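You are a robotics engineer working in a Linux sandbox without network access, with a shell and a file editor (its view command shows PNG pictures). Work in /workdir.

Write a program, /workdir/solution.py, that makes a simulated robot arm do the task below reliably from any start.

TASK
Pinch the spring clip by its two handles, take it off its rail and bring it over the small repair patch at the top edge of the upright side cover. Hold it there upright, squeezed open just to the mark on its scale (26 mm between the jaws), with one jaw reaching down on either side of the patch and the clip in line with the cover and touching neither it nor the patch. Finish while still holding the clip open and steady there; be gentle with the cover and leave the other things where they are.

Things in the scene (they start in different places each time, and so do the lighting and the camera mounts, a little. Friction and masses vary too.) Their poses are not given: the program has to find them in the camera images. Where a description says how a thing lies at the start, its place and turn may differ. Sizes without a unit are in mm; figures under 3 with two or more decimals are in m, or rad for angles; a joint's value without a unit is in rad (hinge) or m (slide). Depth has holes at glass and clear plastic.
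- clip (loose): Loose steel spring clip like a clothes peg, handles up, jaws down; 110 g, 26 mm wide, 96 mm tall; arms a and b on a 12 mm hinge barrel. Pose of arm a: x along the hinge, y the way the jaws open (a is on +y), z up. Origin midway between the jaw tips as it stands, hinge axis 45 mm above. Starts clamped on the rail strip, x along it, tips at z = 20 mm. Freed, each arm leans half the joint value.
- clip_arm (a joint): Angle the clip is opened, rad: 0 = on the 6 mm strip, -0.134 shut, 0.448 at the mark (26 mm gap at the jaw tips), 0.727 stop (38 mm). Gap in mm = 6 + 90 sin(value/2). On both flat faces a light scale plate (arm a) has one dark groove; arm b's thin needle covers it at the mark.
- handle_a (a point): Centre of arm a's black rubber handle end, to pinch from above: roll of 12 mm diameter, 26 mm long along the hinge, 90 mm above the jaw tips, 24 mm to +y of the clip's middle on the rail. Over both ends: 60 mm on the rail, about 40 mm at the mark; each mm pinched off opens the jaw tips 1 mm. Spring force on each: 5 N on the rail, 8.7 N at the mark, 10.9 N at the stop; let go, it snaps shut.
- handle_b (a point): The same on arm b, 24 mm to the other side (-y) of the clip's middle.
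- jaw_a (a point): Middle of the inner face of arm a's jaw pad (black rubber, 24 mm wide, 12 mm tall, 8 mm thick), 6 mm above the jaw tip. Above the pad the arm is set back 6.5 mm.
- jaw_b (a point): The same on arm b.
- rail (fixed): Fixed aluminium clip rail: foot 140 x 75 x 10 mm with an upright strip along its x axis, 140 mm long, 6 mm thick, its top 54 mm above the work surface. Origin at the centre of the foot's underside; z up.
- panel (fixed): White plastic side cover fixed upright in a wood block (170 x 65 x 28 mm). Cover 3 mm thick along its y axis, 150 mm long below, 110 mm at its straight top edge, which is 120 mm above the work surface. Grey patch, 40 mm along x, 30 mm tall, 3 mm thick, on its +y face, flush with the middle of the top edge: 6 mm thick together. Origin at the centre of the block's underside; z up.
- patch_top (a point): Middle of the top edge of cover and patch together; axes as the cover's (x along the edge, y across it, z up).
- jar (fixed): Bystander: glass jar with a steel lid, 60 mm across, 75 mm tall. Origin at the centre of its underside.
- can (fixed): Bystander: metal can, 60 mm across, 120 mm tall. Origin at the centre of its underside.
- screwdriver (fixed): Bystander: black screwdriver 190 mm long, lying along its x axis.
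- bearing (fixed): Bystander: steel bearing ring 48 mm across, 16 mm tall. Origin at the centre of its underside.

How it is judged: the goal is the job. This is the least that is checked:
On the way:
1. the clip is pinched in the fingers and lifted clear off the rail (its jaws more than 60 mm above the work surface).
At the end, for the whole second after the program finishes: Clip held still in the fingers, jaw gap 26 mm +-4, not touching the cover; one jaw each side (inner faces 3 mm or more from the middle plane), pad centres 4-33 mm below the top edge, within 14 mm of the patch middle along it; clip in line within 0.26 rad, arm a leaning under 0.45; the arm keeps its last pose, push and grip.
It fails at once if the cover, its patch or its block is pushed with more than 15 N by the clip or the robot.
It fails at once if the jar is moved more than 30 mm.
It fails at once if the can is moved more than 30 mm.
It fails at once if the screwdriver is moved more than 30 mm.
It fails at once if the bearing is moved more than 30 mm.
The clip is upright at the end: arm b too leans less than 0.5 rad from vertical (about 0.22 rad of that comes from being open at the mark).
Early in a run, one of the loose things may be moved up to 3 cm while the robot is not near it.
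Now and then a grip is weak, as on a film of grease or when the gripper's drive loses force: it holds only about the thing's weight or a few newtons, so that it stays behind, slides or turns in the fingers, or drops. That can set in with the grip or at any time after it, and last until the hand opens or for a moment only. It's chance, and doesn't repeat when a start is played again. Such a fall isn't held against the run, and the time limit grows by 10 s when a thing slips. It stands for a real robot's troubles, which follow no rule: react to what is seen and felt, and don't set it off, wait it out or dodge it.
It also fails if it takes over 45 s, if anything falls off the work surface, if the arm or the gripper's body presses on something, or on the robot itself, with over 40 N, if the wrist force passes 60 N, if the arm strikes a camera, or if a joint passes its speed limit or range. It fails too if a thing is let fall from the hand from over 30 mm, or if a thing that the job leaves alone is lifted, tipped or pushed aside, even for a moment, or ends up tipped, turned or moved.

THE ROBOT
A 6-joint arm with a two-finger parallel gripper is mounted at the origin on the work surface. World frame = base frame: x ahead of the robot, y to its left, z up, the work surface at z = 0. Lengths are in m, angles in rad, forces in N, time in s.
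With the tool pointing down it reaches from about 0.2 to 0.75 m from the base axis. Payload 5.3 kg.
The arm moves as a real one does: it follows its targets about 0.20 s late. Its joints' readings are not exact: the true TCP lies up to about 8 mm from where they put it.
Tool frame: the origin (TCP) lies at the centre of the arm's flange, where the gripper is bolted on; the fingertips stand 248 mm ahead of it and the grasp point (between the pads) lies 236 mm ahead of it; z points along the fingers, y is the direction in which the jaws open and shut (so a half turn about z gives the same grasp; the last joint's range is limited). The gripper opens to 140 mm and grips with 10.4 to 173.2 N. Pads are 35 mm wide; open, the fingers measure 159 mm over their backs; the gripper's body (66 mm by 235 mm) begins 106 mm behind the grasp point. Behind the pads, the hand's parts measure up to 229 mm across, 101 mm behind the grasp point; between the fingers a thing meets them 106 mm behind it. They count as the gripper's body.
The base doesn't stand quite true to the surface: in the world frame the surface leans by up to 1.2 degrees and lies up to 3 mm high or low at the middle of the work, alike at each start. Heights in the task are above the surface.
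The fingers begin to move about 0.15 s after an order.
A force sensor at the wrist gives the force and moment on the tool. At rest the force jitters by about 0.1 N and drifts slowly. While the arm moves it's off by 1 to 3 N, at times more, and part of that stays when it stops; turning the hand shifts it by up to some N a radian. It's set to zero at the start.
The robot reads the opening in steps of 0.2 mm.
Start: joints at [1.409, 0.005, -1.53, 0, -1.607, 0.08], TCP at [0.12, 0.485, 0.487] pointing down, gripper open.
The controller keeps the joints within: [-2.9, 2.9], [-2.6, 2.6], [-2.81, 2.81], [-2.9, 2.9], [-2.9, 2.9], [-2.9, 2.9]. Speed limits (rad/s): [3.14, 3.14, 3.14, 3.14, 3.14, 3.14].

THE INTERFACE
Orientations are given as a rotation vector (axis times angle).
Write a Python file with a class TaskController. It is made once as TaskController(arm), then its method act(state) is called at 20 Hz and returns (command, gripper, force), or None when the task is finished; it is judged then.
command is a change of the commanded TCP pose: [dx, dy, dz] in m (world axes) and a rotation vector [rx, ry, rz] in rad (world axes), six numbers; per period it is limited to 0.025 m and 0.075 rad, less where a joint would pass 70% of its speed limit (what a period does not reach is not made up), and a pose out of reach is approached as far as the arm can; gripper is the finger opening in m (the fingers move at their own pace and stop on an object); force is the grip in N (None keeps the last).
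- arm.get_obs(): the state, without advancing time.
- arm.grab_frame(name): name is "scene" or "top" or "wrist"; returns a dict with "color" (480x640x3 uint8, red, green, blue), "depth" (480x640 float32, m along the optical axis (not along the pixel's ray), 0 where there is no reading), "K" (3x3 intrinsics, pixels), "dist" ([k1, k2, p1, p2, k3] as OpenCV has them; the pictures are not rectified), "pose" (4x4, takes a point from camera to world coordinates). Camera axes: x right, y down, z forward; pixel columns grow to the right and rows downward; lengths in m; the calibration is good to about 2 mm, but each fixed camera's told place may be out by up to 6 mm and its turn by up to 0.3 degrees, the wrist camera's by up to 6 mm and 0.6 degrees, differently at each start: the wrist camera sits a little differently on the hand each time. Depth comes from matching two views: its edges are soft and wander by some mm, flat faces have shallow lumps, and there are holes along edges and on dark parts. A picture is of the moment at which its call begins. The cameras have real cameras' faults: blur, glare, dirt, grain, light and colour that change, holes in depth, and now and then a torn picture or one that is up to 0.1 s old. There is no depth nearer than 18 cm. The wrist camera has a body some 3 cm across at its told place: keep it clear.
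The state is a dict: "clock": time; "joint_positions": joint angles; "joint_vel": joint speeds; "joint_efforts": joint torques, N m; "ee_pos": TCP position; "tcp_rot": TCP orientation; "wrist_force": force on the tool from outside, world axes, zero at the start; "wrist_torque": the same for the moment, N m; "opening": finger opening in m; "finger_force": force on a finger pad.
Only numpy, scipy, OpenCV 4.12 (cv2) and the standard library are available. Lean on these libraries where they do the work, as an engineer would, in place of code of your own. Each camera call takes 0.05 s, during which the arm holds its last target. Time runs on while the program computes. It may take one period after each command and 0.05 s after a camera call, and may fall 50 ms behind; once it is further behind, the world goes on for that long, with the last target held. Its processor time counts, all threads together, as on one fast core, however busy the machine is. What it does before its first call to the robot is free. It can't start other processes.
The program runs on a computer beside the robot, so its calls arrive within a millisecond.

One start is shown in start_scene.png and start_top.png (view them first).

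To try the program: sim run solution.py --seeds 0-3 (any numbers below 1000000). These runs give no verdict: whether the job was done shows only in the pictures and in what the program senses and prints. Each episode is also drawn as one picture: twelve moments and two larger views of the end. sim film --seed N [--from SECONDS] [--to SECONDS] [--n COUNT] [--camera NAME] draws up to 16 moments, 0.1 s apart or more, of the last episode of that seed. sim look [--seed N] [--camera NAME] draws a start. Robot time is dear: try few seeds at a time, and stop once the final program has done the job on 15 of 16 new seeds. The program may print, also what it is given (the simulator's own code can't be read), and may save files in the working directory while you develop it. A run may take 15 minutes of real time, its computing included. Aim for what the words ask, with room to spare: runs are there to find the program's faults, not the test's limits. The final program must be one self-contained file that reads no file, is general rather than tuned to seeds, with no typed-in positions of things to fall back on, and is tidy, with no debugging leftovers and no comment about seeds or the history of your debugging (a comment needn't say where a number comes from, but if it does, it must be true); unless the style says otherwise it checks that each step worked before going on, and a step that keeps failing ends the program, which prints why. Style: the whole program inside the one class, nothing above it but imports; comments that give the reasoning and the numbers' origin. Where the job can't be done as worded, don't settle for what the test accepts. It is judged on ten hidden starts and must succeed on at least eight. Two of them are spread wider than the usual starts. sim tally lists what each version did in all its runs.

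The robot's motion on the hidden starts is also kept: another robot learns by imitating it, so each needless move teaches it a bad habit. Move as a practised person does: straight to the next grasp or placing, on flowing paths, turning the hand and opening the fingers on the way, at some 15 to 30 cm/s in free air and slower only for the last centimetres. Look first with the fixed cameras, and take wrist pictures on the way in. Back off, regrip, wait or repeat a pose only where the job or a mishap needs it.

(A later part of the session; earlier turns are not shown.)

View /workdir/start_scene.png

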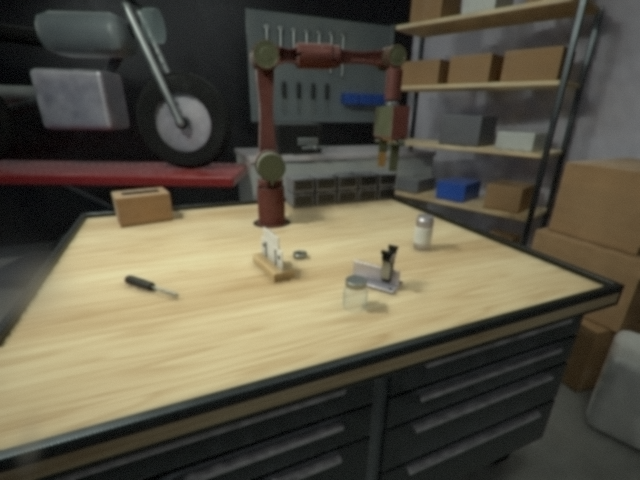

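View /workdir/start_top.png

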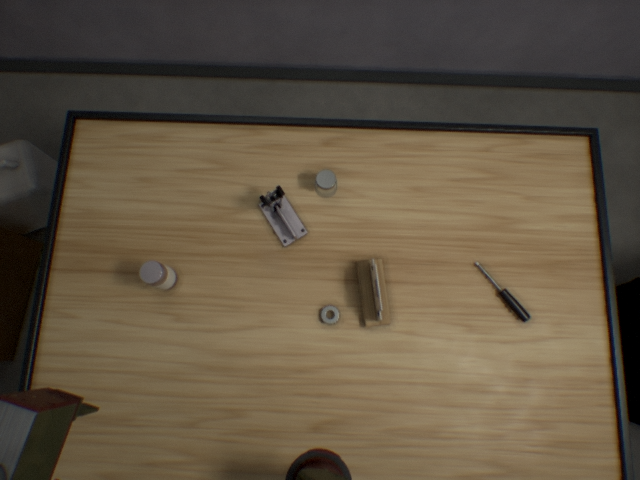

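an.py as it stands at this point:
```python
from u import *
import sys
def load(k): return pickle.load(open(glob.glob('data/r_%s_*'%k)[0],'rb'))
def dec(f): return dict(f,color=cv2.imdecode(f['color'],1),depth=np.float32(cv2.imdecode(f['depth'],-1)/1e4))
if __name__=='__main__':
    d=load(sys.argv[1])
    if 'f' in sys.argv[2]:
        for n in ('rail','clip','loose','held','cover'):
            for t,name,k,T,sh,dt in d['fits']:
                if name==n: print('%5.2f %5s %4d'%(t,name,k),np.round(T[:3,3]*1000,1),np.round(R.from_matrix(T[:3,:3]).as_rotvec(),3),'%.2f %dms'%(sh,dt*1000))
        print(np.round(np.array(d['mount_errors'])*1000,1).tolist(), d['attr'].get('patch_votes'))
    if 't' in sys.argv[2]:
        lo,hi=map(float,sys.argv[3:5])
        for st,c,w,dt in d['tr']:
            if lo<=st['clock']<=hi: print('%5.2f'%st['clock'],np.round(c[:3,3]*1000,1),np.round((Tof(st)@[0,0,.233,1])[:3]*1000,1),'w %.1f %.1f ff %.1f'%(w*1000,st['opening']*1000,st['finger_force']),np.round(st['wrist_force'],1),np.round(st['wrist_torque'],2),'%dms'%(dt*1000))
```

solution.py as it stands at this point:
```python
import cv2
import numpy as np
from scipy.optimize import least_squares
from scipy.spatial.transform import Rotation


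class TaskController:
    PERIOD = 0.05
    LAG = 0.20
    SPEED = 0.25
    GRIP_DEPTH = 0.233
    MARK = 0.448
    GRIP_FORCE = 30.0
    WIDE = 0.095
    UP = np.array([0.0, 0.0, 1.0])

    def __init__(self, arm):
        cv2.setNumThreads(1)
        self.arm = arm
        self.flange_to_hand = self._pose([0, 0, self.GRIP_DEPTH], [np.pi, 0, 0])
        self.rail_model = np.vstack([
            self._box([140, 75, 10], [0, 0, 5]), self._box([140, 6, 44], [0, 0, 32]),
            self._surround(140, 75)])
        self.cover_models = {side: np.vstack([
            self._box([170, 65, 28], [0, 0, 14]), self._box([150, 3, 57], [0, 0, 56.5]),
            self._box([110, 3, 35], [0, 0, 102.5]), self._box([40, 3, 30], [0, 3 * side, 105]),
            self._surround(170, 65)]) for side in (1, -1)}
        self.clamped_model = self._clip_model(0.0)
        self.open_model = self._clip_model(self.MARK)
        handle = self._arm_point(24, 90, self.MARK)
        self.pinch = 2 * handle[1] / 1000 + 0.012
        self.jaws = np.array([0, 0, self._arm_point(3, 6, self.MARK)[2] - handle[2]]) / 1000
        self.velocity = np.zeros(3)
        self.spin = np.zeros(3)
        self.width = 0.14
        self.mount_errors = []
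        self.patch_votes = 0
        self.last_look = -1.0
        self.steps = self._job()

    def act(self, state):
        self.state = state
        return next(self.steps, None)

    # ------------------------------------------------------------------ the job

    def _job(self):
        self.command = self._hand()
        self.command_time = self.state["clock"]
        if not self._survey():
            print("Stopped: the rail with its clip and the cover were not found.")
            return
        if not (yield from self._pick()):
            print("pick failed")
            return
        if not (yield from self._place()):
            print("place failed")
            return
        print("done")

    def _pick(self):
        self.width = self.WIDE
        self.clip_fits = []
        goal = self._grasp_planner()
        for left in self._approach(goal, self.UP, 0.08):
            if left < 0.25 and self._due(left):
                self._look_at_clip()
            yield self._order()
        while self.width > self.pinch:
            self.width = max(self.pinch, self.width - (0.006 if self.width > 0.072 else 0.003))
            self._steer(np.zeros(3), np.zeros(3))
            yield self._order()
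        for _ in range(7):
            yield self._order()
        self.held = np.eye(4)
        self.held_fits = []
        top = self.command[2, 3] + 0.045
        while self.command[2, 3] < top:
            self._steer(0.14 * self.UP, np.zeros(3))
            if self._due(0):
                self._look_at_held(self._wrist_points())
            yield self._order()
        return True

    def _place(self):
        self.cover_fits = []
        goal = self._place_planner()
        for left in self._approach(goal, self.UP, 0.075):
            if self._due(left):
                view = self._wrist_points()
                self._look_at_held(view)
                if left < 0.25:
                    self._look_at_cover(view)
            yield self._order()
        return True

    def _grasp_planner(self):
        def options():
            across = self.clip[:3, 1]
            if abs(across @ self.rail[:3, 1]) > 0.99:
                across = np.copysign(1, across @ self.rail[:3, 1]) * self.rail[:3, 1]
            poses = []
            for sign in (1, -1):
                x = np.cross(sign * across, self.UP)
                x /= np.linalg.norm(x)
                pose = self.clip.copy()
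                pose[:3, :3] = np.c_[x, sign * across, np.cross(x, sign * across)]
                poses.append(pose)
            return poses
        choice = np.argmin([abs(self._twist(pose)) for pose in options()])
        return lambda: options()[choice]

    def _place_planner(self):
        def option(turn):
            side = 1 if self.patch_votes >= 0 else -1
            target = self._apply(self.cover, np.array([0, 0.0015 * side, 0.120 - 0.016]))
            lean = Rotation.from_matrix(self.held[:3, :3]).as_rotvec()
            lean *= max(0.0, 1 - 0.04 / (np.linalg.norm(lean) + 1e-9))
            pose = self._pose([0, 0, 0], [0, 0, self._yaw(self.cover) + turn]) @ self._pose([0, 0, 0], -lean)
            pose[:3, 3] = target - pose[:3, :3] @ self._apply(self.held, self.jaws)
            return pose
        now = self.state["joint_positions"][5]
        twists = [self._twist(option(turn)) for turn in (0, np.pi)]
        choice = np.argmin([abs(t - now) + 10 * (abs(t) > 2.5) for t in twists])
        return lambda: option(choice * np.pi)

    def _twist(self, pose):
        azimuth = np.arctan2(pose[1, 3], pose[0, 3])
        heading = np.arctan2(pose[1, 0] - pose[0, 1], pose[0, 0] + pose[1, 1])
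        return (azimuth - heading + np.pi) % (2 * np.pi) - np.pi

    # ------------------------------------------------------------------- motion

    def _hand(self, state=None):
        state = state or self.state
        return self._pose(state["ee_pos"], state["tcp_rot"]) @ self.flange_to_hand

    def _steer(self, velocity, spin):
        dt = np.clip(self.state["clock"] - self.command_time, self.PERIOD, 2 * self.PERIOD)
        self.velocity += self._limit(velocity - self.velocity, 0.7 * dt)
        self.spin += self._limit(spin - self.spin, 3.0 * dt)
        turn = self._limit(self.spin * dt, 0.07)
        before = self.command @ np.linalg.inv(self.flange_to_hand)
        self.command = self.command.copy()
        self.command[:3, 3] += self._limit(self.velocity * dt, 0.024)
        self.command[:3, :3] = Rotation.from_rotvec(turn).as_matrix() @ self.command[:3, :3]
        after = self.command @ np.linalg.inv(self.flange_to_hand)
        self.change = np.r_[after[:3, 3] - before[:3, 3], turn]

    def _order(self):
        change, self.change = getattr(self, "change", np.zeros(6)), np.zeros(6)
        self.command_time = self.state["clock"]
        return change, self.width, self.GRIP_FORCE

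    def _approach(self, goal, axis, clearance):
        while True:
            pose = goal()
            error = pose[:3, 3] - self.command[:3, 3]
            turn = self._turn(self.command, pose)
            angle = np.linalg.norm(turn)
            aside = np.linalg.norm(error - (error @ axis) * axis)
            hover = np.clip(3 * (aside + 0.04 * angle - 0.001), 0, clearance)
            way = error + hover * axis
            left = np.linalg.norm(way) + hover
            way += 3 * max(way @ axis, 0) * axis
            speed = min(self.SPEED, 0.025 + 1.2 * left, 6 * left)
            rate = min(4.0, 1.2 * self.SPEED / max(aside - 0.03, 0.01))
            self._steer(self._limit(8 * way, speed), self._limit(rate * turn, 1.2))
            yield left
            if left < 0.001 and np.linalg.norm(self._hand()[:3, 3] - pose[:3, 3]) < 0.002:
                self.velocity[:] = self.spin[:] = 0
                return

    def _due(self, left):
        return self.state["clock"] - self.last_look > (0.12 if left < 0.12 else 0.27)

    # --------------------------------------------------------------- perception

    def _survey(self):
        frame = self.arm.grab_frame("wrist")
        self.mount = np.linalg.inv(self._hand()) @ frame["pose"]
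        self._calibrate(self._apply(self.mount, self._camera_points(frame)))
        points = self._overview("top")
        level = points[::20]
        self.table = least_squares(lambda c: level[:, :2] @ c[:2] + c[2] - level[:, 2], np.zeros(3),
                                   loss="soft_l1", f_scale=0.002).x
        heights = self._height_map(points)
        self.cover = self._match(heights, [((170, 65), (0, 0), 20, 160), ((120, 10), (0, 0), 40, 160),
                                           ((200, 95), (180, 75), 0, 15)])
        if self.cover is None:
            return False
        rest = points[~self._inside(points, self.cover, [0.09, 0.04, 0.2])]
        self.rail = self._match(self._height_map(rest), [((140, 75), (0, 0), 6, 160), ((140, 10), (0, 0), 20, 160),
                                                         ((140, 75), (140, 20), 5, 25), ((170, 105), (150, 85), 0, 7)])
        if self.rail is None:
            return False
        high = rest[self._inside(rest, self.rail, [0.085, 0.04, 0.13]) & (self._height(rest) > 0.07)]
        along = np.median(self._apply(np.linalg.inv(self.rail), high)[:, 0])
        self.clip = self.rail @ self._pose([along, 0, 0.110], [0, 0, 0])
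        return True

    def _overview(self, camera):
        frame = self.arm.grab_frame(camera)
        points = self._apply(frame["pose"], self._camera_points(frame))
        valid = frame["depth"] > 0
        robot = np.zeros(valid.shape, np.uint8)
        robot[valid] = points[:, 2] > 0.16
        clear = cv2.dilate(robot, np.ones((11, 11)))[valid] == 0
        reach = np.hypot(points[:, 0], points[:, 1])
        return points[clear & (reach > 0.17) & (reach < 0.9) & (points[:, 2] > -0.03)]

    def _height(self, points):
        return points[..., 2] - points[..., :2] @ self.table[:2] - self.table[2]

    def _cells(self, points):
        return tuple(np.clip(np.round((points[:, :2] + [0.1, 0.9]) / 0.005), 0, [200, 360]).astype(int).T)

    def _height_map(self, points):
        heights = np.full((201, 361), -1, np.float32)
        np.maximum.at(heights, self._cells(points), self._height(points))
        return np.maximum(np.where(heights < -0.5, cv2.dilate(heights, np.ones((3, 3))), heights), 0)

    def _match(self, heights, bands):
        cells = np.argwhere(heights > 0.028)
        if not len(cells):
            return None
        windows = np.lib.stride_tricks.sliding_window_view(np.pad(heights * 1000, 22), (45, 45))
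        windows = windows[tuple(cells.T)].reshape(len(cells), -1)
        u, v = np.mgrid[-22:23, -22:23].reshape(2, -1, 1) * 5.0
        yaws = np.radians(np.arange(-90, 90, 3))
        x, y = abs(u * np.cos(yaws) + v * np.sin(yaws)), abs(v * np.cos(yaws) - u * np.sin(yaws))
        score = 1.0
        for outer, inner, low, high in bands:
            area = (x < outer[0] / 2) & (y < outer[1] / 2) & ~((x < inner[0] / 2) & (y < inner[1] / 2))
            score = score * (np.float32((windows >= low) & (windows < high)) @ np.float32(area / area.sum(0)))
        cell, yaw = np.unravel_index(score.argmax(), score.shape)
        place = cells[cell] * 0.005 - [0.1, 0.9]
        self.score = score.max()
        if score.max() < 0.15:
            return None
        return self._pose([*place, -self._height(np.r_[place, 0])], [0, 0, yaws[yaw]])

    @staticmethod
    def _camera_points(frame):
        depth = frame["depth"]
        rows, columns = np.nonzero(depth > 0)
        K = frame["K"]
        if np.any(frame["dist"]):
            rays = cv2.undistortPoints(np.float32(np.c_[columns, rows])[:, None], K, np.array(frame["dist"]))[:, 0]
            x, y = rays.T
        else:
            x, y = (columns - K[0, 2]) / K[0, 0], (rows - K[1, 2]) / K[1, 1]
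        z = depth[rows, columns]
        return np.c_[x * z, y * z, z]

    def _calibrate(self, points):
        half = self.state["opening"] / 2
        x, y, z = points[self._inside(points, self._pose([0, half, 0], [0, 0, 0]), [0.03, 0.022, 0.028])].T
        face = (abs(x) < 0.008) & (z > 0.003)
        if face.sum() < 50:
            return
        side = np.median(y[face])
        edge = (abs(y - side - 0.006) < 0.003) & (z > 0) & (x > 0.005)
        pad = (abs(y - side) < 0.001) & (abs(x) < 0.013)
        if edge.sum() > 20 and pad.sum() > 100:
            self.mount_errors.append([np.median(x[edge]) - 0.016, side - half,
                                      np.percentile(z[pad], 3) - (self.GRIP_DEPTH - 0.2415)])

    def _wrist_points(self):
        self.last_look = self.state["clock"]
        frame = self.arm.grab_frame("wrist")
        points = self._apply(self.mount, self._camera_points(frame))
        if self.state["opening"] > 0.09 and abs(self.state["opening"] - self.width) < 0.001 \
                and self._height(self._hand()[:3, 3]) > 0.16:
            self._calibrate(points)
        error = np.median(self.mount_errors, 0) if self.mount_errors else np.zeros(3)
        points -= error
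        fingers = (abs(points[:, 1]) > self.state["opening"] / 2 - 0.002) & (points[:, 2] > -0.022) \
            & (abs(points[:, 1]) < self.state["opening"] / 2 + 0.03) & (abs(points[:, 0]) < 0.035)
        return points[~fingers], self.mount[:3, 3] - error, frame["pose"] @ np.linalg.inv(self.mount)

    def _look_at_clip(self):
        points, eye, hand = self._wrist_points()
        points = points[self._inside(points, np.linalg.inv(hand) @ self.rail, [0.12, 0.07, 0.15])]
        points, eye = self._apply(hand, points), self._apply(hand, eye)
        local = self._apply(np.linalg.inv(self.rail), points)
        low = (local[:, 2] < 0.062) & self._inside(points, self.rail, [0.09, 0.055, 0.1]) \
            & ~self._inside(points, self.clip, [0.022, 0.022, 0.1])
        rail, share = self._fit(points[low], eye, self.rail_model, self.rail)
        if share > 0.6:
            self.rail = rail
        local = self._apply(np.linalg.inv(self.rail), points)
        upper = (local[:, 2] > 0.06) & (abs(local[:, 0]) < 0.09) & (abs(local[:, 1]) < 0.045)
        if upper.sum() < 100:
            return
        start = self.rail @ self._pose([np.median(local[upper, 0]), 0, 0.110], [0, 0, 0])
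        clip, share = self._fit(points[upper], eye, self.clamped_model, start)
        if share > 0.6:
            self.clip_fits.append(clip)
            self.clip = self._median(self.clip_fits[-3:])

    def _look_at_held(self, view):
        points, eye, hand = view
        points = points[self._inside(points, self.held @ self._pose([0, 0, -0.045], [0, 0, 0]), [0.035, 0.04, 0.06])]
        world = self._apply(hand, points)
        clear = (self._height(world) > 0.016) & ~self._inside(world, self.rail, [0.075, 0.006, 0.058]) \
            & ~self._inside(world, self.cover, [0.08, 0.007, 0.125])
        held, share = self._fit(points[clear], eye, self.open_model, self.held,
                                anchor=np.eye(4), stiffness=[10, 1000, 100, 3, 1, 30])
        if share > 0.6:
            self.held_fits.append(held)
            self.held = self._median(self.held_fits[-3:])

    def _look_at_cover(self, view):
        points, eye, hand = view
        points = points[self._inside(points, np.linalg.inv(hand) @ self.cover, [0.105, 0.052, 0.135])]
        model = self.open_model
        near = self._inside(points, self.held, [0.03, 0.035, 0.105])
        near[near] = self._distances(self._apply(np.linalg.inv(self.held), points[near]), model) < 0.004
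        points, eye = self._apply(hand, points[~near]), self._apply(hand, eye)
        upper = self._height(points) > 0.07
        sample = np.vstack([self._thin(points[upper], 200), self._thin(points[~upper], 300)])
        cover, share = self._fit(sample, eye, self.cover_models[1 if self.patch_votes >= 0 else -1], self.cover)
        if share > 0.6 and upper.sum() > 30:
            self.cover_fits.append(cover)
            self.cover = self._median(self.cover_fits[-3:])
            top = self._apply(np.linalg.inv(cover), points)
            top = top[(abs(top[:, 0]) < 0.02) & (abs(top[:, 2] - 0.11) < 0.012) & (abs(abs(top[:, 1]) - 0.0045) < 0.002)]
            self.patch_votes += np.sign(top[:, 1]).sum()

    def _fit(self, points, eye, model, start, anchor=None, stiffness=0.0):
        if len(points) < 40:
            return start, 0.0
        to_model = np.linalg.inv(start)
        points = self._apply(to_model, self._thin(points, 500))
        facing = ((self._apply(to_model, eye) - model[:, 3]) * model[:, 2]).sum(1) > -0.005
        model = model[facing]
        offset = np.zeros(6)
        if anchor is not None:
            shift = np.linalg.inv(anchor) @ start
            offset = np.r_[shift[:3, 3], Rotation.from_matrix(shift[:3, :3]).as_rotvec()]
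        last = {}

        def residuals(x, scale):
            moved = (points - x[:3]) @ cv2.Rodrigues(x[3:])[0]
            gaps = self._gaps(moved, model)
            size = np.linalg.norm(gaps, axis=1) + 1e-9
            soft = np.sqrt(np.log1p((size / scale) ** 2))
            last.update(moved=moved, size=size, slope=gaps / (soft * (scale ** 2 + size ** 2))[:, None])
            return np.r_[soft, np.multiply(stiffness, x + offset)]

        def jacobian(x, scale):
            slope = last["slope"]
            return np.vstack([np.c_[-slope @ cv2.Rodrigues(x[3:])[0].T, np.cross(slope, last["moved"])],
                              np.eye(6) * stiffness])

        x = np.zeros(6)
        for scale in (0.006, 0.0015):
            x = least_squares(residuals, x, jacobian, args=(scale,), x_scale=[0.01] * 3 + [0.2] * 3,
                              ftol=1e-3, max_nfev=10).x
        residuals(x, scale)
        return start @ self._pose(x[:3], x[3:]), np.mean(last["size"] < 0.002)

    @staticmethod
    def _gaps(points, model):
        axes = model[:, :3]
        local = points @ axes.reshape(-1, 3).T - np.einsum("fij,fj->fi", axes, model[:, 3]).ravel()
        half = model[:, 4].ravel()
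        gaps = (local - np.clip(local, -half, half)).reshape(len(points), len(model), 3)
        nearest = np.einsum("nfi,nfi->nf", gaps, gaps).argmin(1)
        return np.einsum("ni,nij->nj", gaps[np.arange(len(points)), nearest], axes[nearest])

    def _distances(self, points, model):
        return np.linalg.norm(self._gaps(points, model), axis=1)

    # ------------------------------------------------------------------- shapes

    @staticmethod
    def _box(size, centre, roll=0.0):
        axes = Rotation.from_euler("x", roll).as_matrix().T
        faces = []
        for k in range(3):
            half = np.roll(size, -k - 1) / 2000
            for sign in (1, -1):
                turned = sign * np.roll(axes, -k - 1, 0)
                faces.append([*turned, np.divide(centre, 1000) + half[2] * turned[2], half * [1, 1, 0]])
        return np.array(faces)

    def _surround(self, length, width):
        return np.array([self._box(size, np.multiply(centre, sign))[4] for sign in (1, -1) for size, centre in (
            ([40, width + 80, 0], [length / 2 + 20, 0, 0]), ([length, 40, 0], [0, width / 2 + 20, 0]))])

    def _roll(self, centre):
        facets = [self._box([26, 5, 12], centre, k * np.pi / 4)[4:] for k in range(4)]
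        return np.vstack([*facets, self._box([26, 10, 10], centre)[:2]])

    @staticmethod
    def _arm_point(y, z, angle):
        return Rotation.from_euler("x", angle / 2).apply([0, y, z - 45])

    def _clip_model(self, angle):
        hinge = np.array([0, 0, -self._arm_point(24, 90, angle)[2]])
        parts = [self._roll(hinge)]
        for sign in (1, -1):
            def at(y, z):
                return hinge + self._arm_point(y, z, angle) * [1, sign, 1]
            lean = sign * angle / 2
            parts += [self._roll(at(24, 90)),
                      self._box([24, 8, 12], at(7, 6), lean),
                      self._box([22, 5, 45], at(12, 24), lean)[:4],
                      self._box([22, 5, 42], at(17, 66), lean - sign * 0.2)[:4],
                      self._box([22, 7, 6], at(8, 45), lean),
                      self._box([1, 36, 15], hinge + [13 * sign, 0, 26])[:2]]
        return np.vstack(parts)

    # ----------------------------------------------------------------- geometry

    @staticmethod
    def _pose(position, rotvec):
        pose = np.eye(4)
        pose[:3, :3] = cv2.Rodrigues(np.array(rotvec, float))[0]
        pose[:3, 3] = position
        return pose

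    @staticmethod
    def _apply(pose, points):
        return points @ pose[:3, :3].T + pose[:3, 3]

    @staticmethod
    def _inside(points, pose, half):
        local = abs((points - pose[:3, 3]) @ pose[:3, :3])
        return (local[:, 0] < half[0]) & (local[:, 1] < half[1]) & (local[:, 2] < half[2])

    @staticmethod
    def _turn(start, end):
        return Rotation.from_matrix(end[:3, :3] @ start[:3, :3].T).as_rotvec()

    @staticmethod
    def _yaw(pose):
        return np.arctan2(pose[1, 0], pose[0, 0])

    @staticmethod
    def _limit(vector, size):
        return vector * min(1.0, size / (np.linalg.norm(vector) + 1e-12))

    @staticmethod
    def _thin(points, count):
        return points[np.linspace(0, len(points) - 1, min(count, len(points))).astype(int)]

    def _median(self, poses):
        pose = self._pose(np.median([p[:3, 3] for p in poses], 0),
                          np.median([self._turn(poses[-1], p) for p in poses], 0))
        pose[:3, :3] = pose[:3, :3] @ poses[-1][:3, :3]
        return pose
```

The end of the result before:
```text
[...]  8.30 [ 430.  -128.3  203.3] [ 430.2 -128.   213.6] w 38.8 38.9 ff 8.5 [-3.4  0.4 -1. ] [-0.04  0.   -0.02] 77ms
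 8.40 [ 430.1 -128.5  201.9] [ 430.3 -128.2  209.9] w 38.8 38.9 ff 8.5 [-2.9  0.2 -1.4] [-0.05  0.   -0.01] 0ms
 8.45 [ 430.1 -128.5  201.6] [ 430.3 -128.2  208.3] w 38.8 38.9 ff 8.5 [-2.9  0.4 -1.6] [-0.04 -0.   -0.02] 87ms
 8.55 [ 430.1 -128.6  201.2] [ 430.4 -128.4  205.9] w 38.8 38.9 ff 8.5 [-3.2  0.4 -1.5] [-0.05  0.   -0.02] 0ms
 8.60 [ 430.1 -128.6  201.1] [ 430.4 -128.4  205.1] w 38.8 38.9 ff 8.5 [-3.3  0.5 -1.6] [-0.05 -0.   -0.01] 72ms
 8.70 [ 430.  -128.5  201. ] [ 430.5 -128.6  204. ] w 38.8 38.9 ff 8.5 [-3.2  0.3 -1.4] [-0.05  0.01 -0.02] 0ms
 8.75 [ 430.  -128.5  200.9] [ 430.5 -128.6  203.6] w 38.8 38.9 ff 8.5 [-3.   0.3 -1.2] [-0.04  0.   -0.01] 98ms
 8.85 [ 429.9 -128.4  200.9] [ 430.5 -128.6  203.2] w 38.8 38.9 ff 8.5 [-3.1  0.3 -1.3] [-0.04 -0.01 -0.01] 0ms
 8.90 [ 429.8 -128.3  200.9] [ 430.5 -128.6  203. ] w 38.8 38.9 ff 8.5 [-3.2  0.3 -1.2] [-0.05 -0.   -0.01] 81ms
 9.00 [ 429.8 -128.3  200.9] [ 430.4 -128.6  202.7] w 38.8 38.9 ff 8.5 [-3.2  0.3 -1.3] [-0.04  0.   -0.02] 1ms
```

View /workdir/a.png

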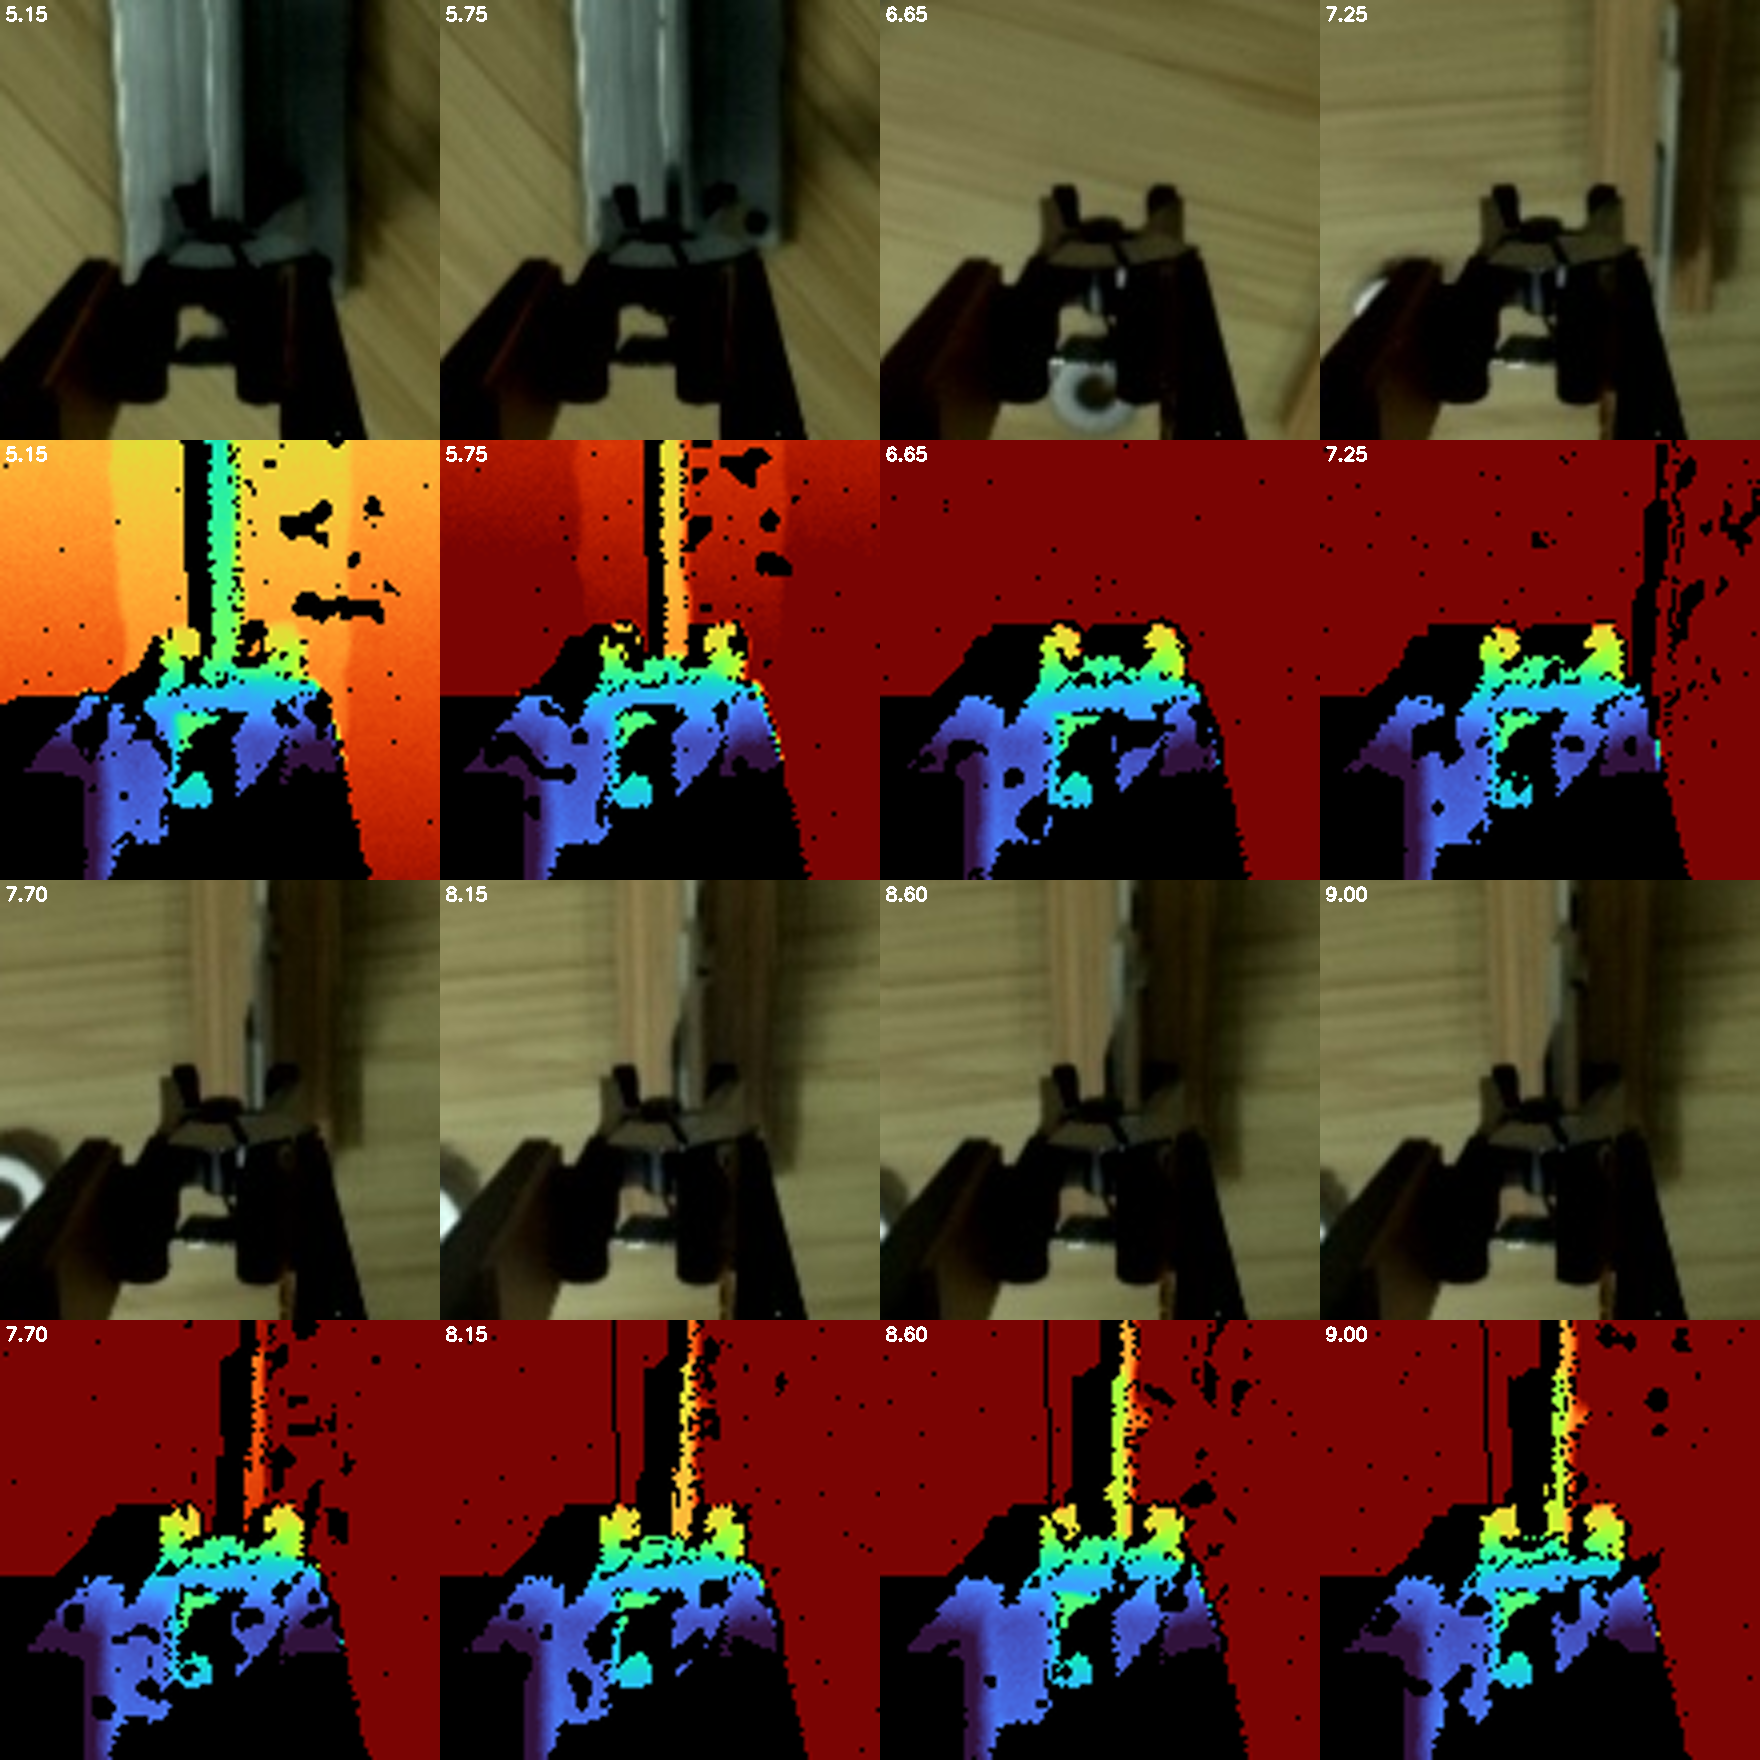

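```bash
cd /workdir; cat > w.py <<'E'
from an import *
from solution import TaskController as C
def panel(k):
    d=load(k); a=d['attr']; c=C(None)
    L=[(t,dec(f)) for n,t,f in d['frames'] if n=='wrist'][-4:]
    err=np.median(d['mount_errors'],0); acc=[]
    for t,f in L:
        H=f['pose']@np.linalg.inv(a['mount']); P=c._apply(H,c._apply(a['mount'],c._camera_points(f))-err)
        Q=c._apply(np.linalg.inv(a['cover']),P); acc.append(Q[(abs(Q[:,0])<.06)&(abs(Q[:,1])<.03)&(Q[:,2]>.07)&(Q[:,2]<.2)])
    Q=np.vstack(acc)*[1,-1,-1]
    col=np.mean([f['color'][205:295,255:345,::-1] for t,f in L],0); col=np.uint8(255*(col/col.max())**.6)
    im=cv2.resize(col,(520,520),interpolation=cv2.INTER_CUBIC); cv2.putText(im,str(k),(5,20),0,.6,(255,255,255),2)
    return np.hstack([im,scat(Q,(1,2),(-.03,.03,-.2,-.07),col=turbo(Q[:,0],-.02,.06))[:520],scat(Q,(0,2),(-.03,.06,-.2,-.07),col=turbo(Q[:,1],-.02,.02))[:520]])
if __name__=='__main__':
    ims=[panel(k) for k in sys.argv[1:]]
    if len(ims)>3:
        ims+=[ims[0]*0]*(len(ims)%2); ims=[np.hstack(ims[i:i+2]) for i in range(0,len(ims),2)]
    cv2.imwrite('a.png',np.vstack(ims))
E
python3 w.py 11860
```

View /workdir/a.png

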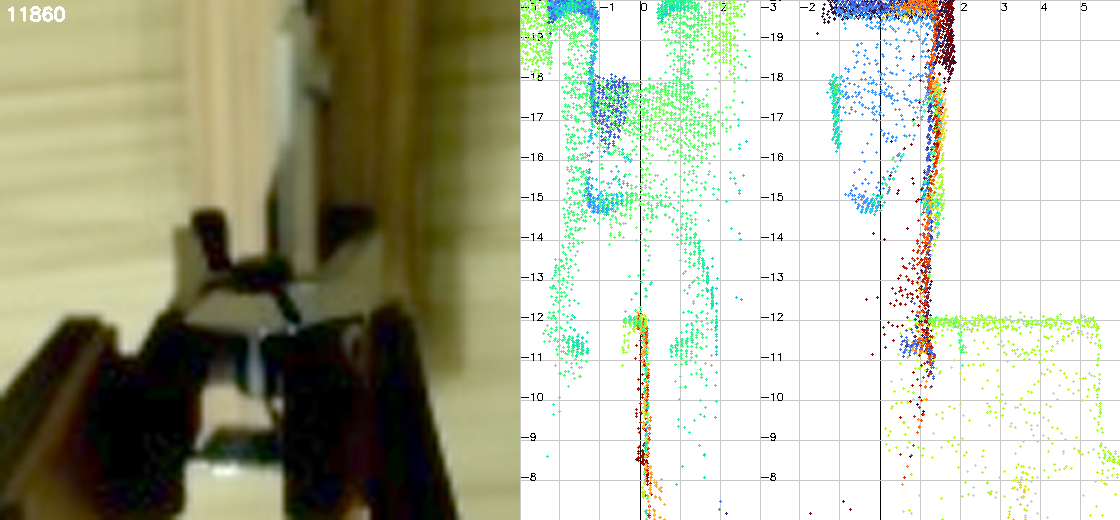

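```bash
cd /workdir; python3 - <<'E'
s=open('solution.py').read()
s=s.replace('''            self._steer(np.zeros(3), np.zeros(3))
            yield self._order()
        for _ in range(7):''','''            self._steer(0.016 * (self.width < 0.057) * self.UP, np.zeros(3))
            yield self._order()
        for _ in range(6):''')
open('solution.py','w').write(s)
E
cat >> an.py <<'E'
E
cat > sm.py <<'E'
from an import *
for k in sys.argv[1:]:
    d=load(k); tr=d['tr']; F=lambda n:[f for f in d['fits'] if f[1]==n]
    h=F('held'); fm=lambda T:(np.round(T[:3,3]*1000,1),np.round(R.from_matrix(T[:3,:3]).as_rotvec(),2))
    print(k,'T %.1f'%tr[-1][0]['clock'],'open %.1f ff %.1f'%(tr[-1][0]['opening']*1000,tr[-1][0]['finger_force']),'held',*fm(h[2][3]),'->',*fm(h[-1][3]),'shares',{n:(round(float(min(f[4] for f in F(n))),2),round(float(np.median([f[4] for f in F(n)])),2)) for n in ('rail','clip','held','cover') if F(n)},'votes',d['attr'].get('patch_votes'),'clipmove',np.round((F('clip')[-1][3]-F('clip')[0][3])[:3,3]*1000))
E
cat solution.py devtail.py > dev.py; sim run dev.py --seeds 2-9 | tee out.txt | grep -v drawn; python3 sm.py $(grep -oP 'r_\K\d+' out.txt)
```

```text
seed 2: ran (11.71 s, 0.16 s of it while the program computed)
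  peaks (forces smoothed over 0.04 s; joint_speed as a share of its limit): {'wrist_N': 3.14, 'joint_speed': 0.21}
  printed:
    done
    LOG /workdir/data/r_14563_15.pkl
seed 3: ran (9.81 s, 0.11 s of it while the program computed)
  peaks (forces smoothed over 0.04 s; joint_speed as a share of its limit): {'wrist_N': 3.32, 'joint_speed': 0.2}
  printed:
    done
    LOG /workdir/data/r_14566_13.pkl
seed 4: ran (11.72 s, 0.17 s of it while the program computed)
  peaks (forces smoothed over 0.04 s; joint_speed as a share of its limit): {'wrist_N': 3.39, 'joint_speed': 0.22}
  printed:
    done
    LOG /workdir/data/r_14568_14.pkl
seed 5: ran (10.09 s, 0.09 s of it while the program computed)
  peaks (forces smoothed over 0.04 s; joint_speed as a share of its limit): {'wrist_N': 3.26, 'joint_speed': 0.2}
  printed:
    done
    LOG /workdir/data/r_14570_12.pkl
seed 6: ran (10.6 s, 0.1 s of it while the program computed)
  peaks (forces smoothed over 0.04 s; joint_speed as a share of its limit): {'wrist_N': 3.73, 'joint_speed': 0.22}
  printed:
    done
    LOG /workdir/data/r_22372_16.pkl
seed 7: ran (9.97 s, 0.17 s of it while the program computed)
  peaks (forces smoothed over 0.04 s; joint_speed as a share of its limit): {'wrist_N': 3.21, 'joint_speed': 0.47}
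  printed:
    done
    LOG /workdir/data/r_22594_17.pkl
seed 8: ran (10.91 s, 0.06 s of it while the program computed)
  peaks (forces smoothed over 0.04 s; joint_speed as a share of its limit): {'wrist_N': 3.15, 'joint_speed': 0.39}
  printed:
    done
    LOG /workdir/data/r_22730_18.pkl
seed 9: ran (10.25 s)
  peaks (forces smoothed over 0.04 s; joint_speed as a share of its limit): {'wrist_N': 3.11, 'joint_speed': 0.33}
  printed:
    done
    LOG /workdir/data/r_22836_19.pkl
8 run
14563 T 10.2 open 38.9 ff 8.6 held [ 0. -0. -2.] [-0.    0.01  0.01] -> [-0.3  0.  -1.8] [0.01 0.   0.01] shares {'rail': (0.88, 0.93), 'clip': (0.87, 0.93), 'held': (0.9, 0.93), 'cover': (0.88, 0.91)} votes 122.0 clipmove [-1. -1. -1.]
14566 T 8.3 open 38.9 ff 8.5 held [ 0.   0.2 -2. ] [-0.01  0.01  0.01] -> [-0.1  0.2 -1.9] [-0.01  0.01  0.01] shares {'rail': (0.88, 0.93), 'clip': (0.88, 0.93), 'held': (0.9, 0.93), 'cover': (0.84, 0.89)} votes 506.0 clipmove [-1. -1.  2.]
14568 T 10.2 open 38.9 ff 8.6 held [-0.3  0.4 -1.9] [-0.01  0.01 -0.01] -> [-0.1  0.1 -1.9] [-0.    0.01 -0.01] shares {'rail': (0.85, 0.92), 'clip': (0.89, 0.93), 'held': (0.59, 0.93), 'cover': (0.89, 0.9)} votes 177.0 clipmove [-2. -3. -0.]
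14570 T 8.6 open 38.9 ff 8.5 held [-0.2  0.1 -1.8] [-0.    0.    0.01] -> [-0.3  0.2 -1.8] [-0.01  0.    0.  ] shares {'rail': (0.9, 0.92), 'clip': (0.89, 0.92), 'held': (0.26, 0.93), 'cover': (0.78, 0.9)} votes 589.0 clipmove [-1. -1.  0.]
22372 T 9.2 open 38.9 ff 8.6 held [-0.1  0.1 -1.9] [-0.    0.   -0.03] -> [-0.2  0.1 -2. ] [-0.01  0.   -0.02] shares {'rail': (0.89, 0.93), 'clip': (0.89, 0.93), 'held': (0.57, 0.94), 'cover': (0.88, 0.9)} votes 331.0 clipmove [-2. -4.  1.]
22594 T 8.4 open 38.9 ff 8.5 held [ 0.5  0.2 -1.9] [-0.01  0.02 -0.  ] -> [ 0.   0.3 -1.8] [-0.01  0.01  0.  ] shares {'rail': (0.89, 0.93), 'clip': (0.9, 0.94), 'held': (0.92, 0.93), 'cover': (0.81, 0.89)} votes 268.0 clipmove [-0. -4.  1.]
22730 T 9.4 open 38.9 ff 8.5 held [ 0.7 -0.1 -2. ] [0.01 0.01 0.  ] -> [ 0.6  0.1 -2.1] [ 0.01  0.01 -0.  ] shares {'rail': (0.9, 0.94), 'clip': (0.83, 0.92), 'held': (0.88, 0.92), 'cover': (0.85, 0.91)} votes 223.0 clipmove [-1. -1. -1.]
22836 T 8.8 open 38.9 ff 8.5 held [-0.6  0.2 -2. ] [-0.01 -0.   -0.01] -> [-0.3  0.1 -1.7] [-0. -0.  0.] shares {'rail': (0.88, 0.93), 'clip': (0.89, 0.93), 'held': (0.87, 0.93), 'cover': (0.82, 0.89)} votes 282.0 clipmove [-1. -2. -2.]
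```

```bash
cd /workdir; cat > kin.py <<'E'
from an import *
from scipy.optimize import least_squares
S=[st for p in glob.glob('data/r_*') for st,*_ in pickle.load(open(p,'rb'))['tr'][::10]]
q=np.array([s['joint_positions'] for s in S]); P=np.array([s['ee_pos'] for s in S]); Rm=R.from_rotvec([s['tcp_rot'] for s in S])
print(q.min(0),q.max(0))
import itertools
best=[]
for sg in itertools.product((1,-1),repeat=5):
    r=R.from_euler('z',q[:,0]); rs=[r]
    for ax,s,i in zip('yyzyz',sg,range(1,6)): r=r*R.from_euler(ax,s*q[:,i]); rs.append(r)
    D=r.inv()*Rm; e=(D*D.mean().inv()).magnitude().max()
    A=np.concatenate([np.tile(np.eye(3)[:,2:],(len(q),1,1)),rs[0].as_matrix()[:,:,:2],rs[1].as_matrix()[:,:,[0,2]],rs[2].as_matrix()[:,:,[0,2]],rs[4].as_matrix()[:,:,2:]],2).reshape(-1,8)
    x=np.linalg.lstsq(A,P.ravel(),rcond=None)[0]
    best.append((e,abs(A@x-P.ravel()).max(),sg,D.mean().as_rotvec(),x))
for b in sorted(best,key=lambda b:b[0])[:4]: print(b)
E
python3 kin.py
cat > drop.py <<'E'
_B2=TaskController
class TaskController(_B2):
    def inject(s,st,out):
        if not hasattr(s,'t0') and hasattr(s,'cover_fits'): s.t0=st['clock']+np.random.default_rng(os.getpid()).uniform(.1,1.5); print('drop at',s.t0)
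        if hasattr(s,'t0') and st['clock']>s.t0:
            if st['clock']>s.t0+1.8:
                s.arm.grab_frame('top'); return None
            return (out[0] if st['clock']<s.t0+.3 else np.zeros(6)),.08,30
        return out
E
cat solution.py devtail.py drop.py > dev.py; sim run dev.py --seeds 10-13 | tee out.txt
```

```text
[-0.3518 -0.3451 -1.9291 -0.0084 -1.7614 -0.8168] [ 1.4092  0.5898 -0.8585  0.0069 -1.3242  0.9909]
(np.float64(1.40746401321599e-15), np.float64(0.000432724182932942), (1, -1, 1, -1, 1), array([0.    , 0.    , 3.1416]), array([ 0.2526,  0.0002, -0.04  , -0.0002,  0.3975, -0.    ,  0.4966,  0.1815]))
(np.float64(0.016007745866063863), np.float64(0.0020351734477399575), (1, -1, -1, -1, 1), array([ 0.0006, -0.0009,  3.1415]), array([ 0.1425,  0.0004, -0.0401, -0.0002,  0.3979,  0.0005,  0.4966,  0.0712]))
(np.float64(0.022812476781579504), np.float64(0.07602825618676001), (-1, 1, -1, 1, 1), array([-0.0033, -0.    ,  3.1415]), array([ 0.8897,  1.0253, -0.0401, -0.0642, -0.3764,  0.0598,  0.4679,  0.1194]))
(np.float64(0.026121493878509164), np.float64(0.07595963130894157), (-1, 1, 1, 1, 1), array([-0.0027, -0.001 ,  3.1416]), array([ 0.7796,  1.0251, -0.0401, -0.0642, -0.376 ,  0.0593,  0.4679,  0.0092]))
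seed 10: ran (11.33 s, 0.18 s of it while the program computed)
  peaks (forces smoothed over 0.04 s; joint_speed as a share of its limit): {'wrist_N': 4.2, 'joint_speed': 0.24}
  printed:
    drop at 7.9392837248554695
    LOG /workdir/data/r_3421_22.pkl
seed 11: ran (10.72 s, 0.17 s of it while the program computed)
  peaks (forces smoothed over 0.04 s; joint_speed as a share of its limit): {'wrist_N': 3.26, 'joint_speed': 0.25}
  printed:
    drop at 7.342778021650854
    LOG /workdir/data/r_3420_20.pkl
seed 12: ran (10.87 s, 0.07 s of it while the program computed)
  peaks (forces smoothed over 0.04 s; joint_speed as a share of its limit): {'wrist_N': 3.49, 'joint_speed': 0.18}
  printed:
    drop at 7.54708102417129
    LOG /workdir/data/r_3424_23.pkl
seed 13: ran (9.78 s, 0.18 s of it while the program computed)
  peaks (forces smoothed over 0.04 s; joint_speed as a share of its limit): {'wrist_N': 3.02, 'joint_speed': 0.18}
  printed:
    drop at 6.371320671331706
    LOG /workdir/data/r_3422_21.pkl
seed 10 drawn, picture: /workdir/pics/film_25_10.png
seed 11 drawn, picture: /workdir/pics/film_25_11.png
seed 12 drawn, picture: /workdir/pics/film_25_12.png
seed 13 drawn, picture: /workdir/pics/film_25_13.png
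4 run
```

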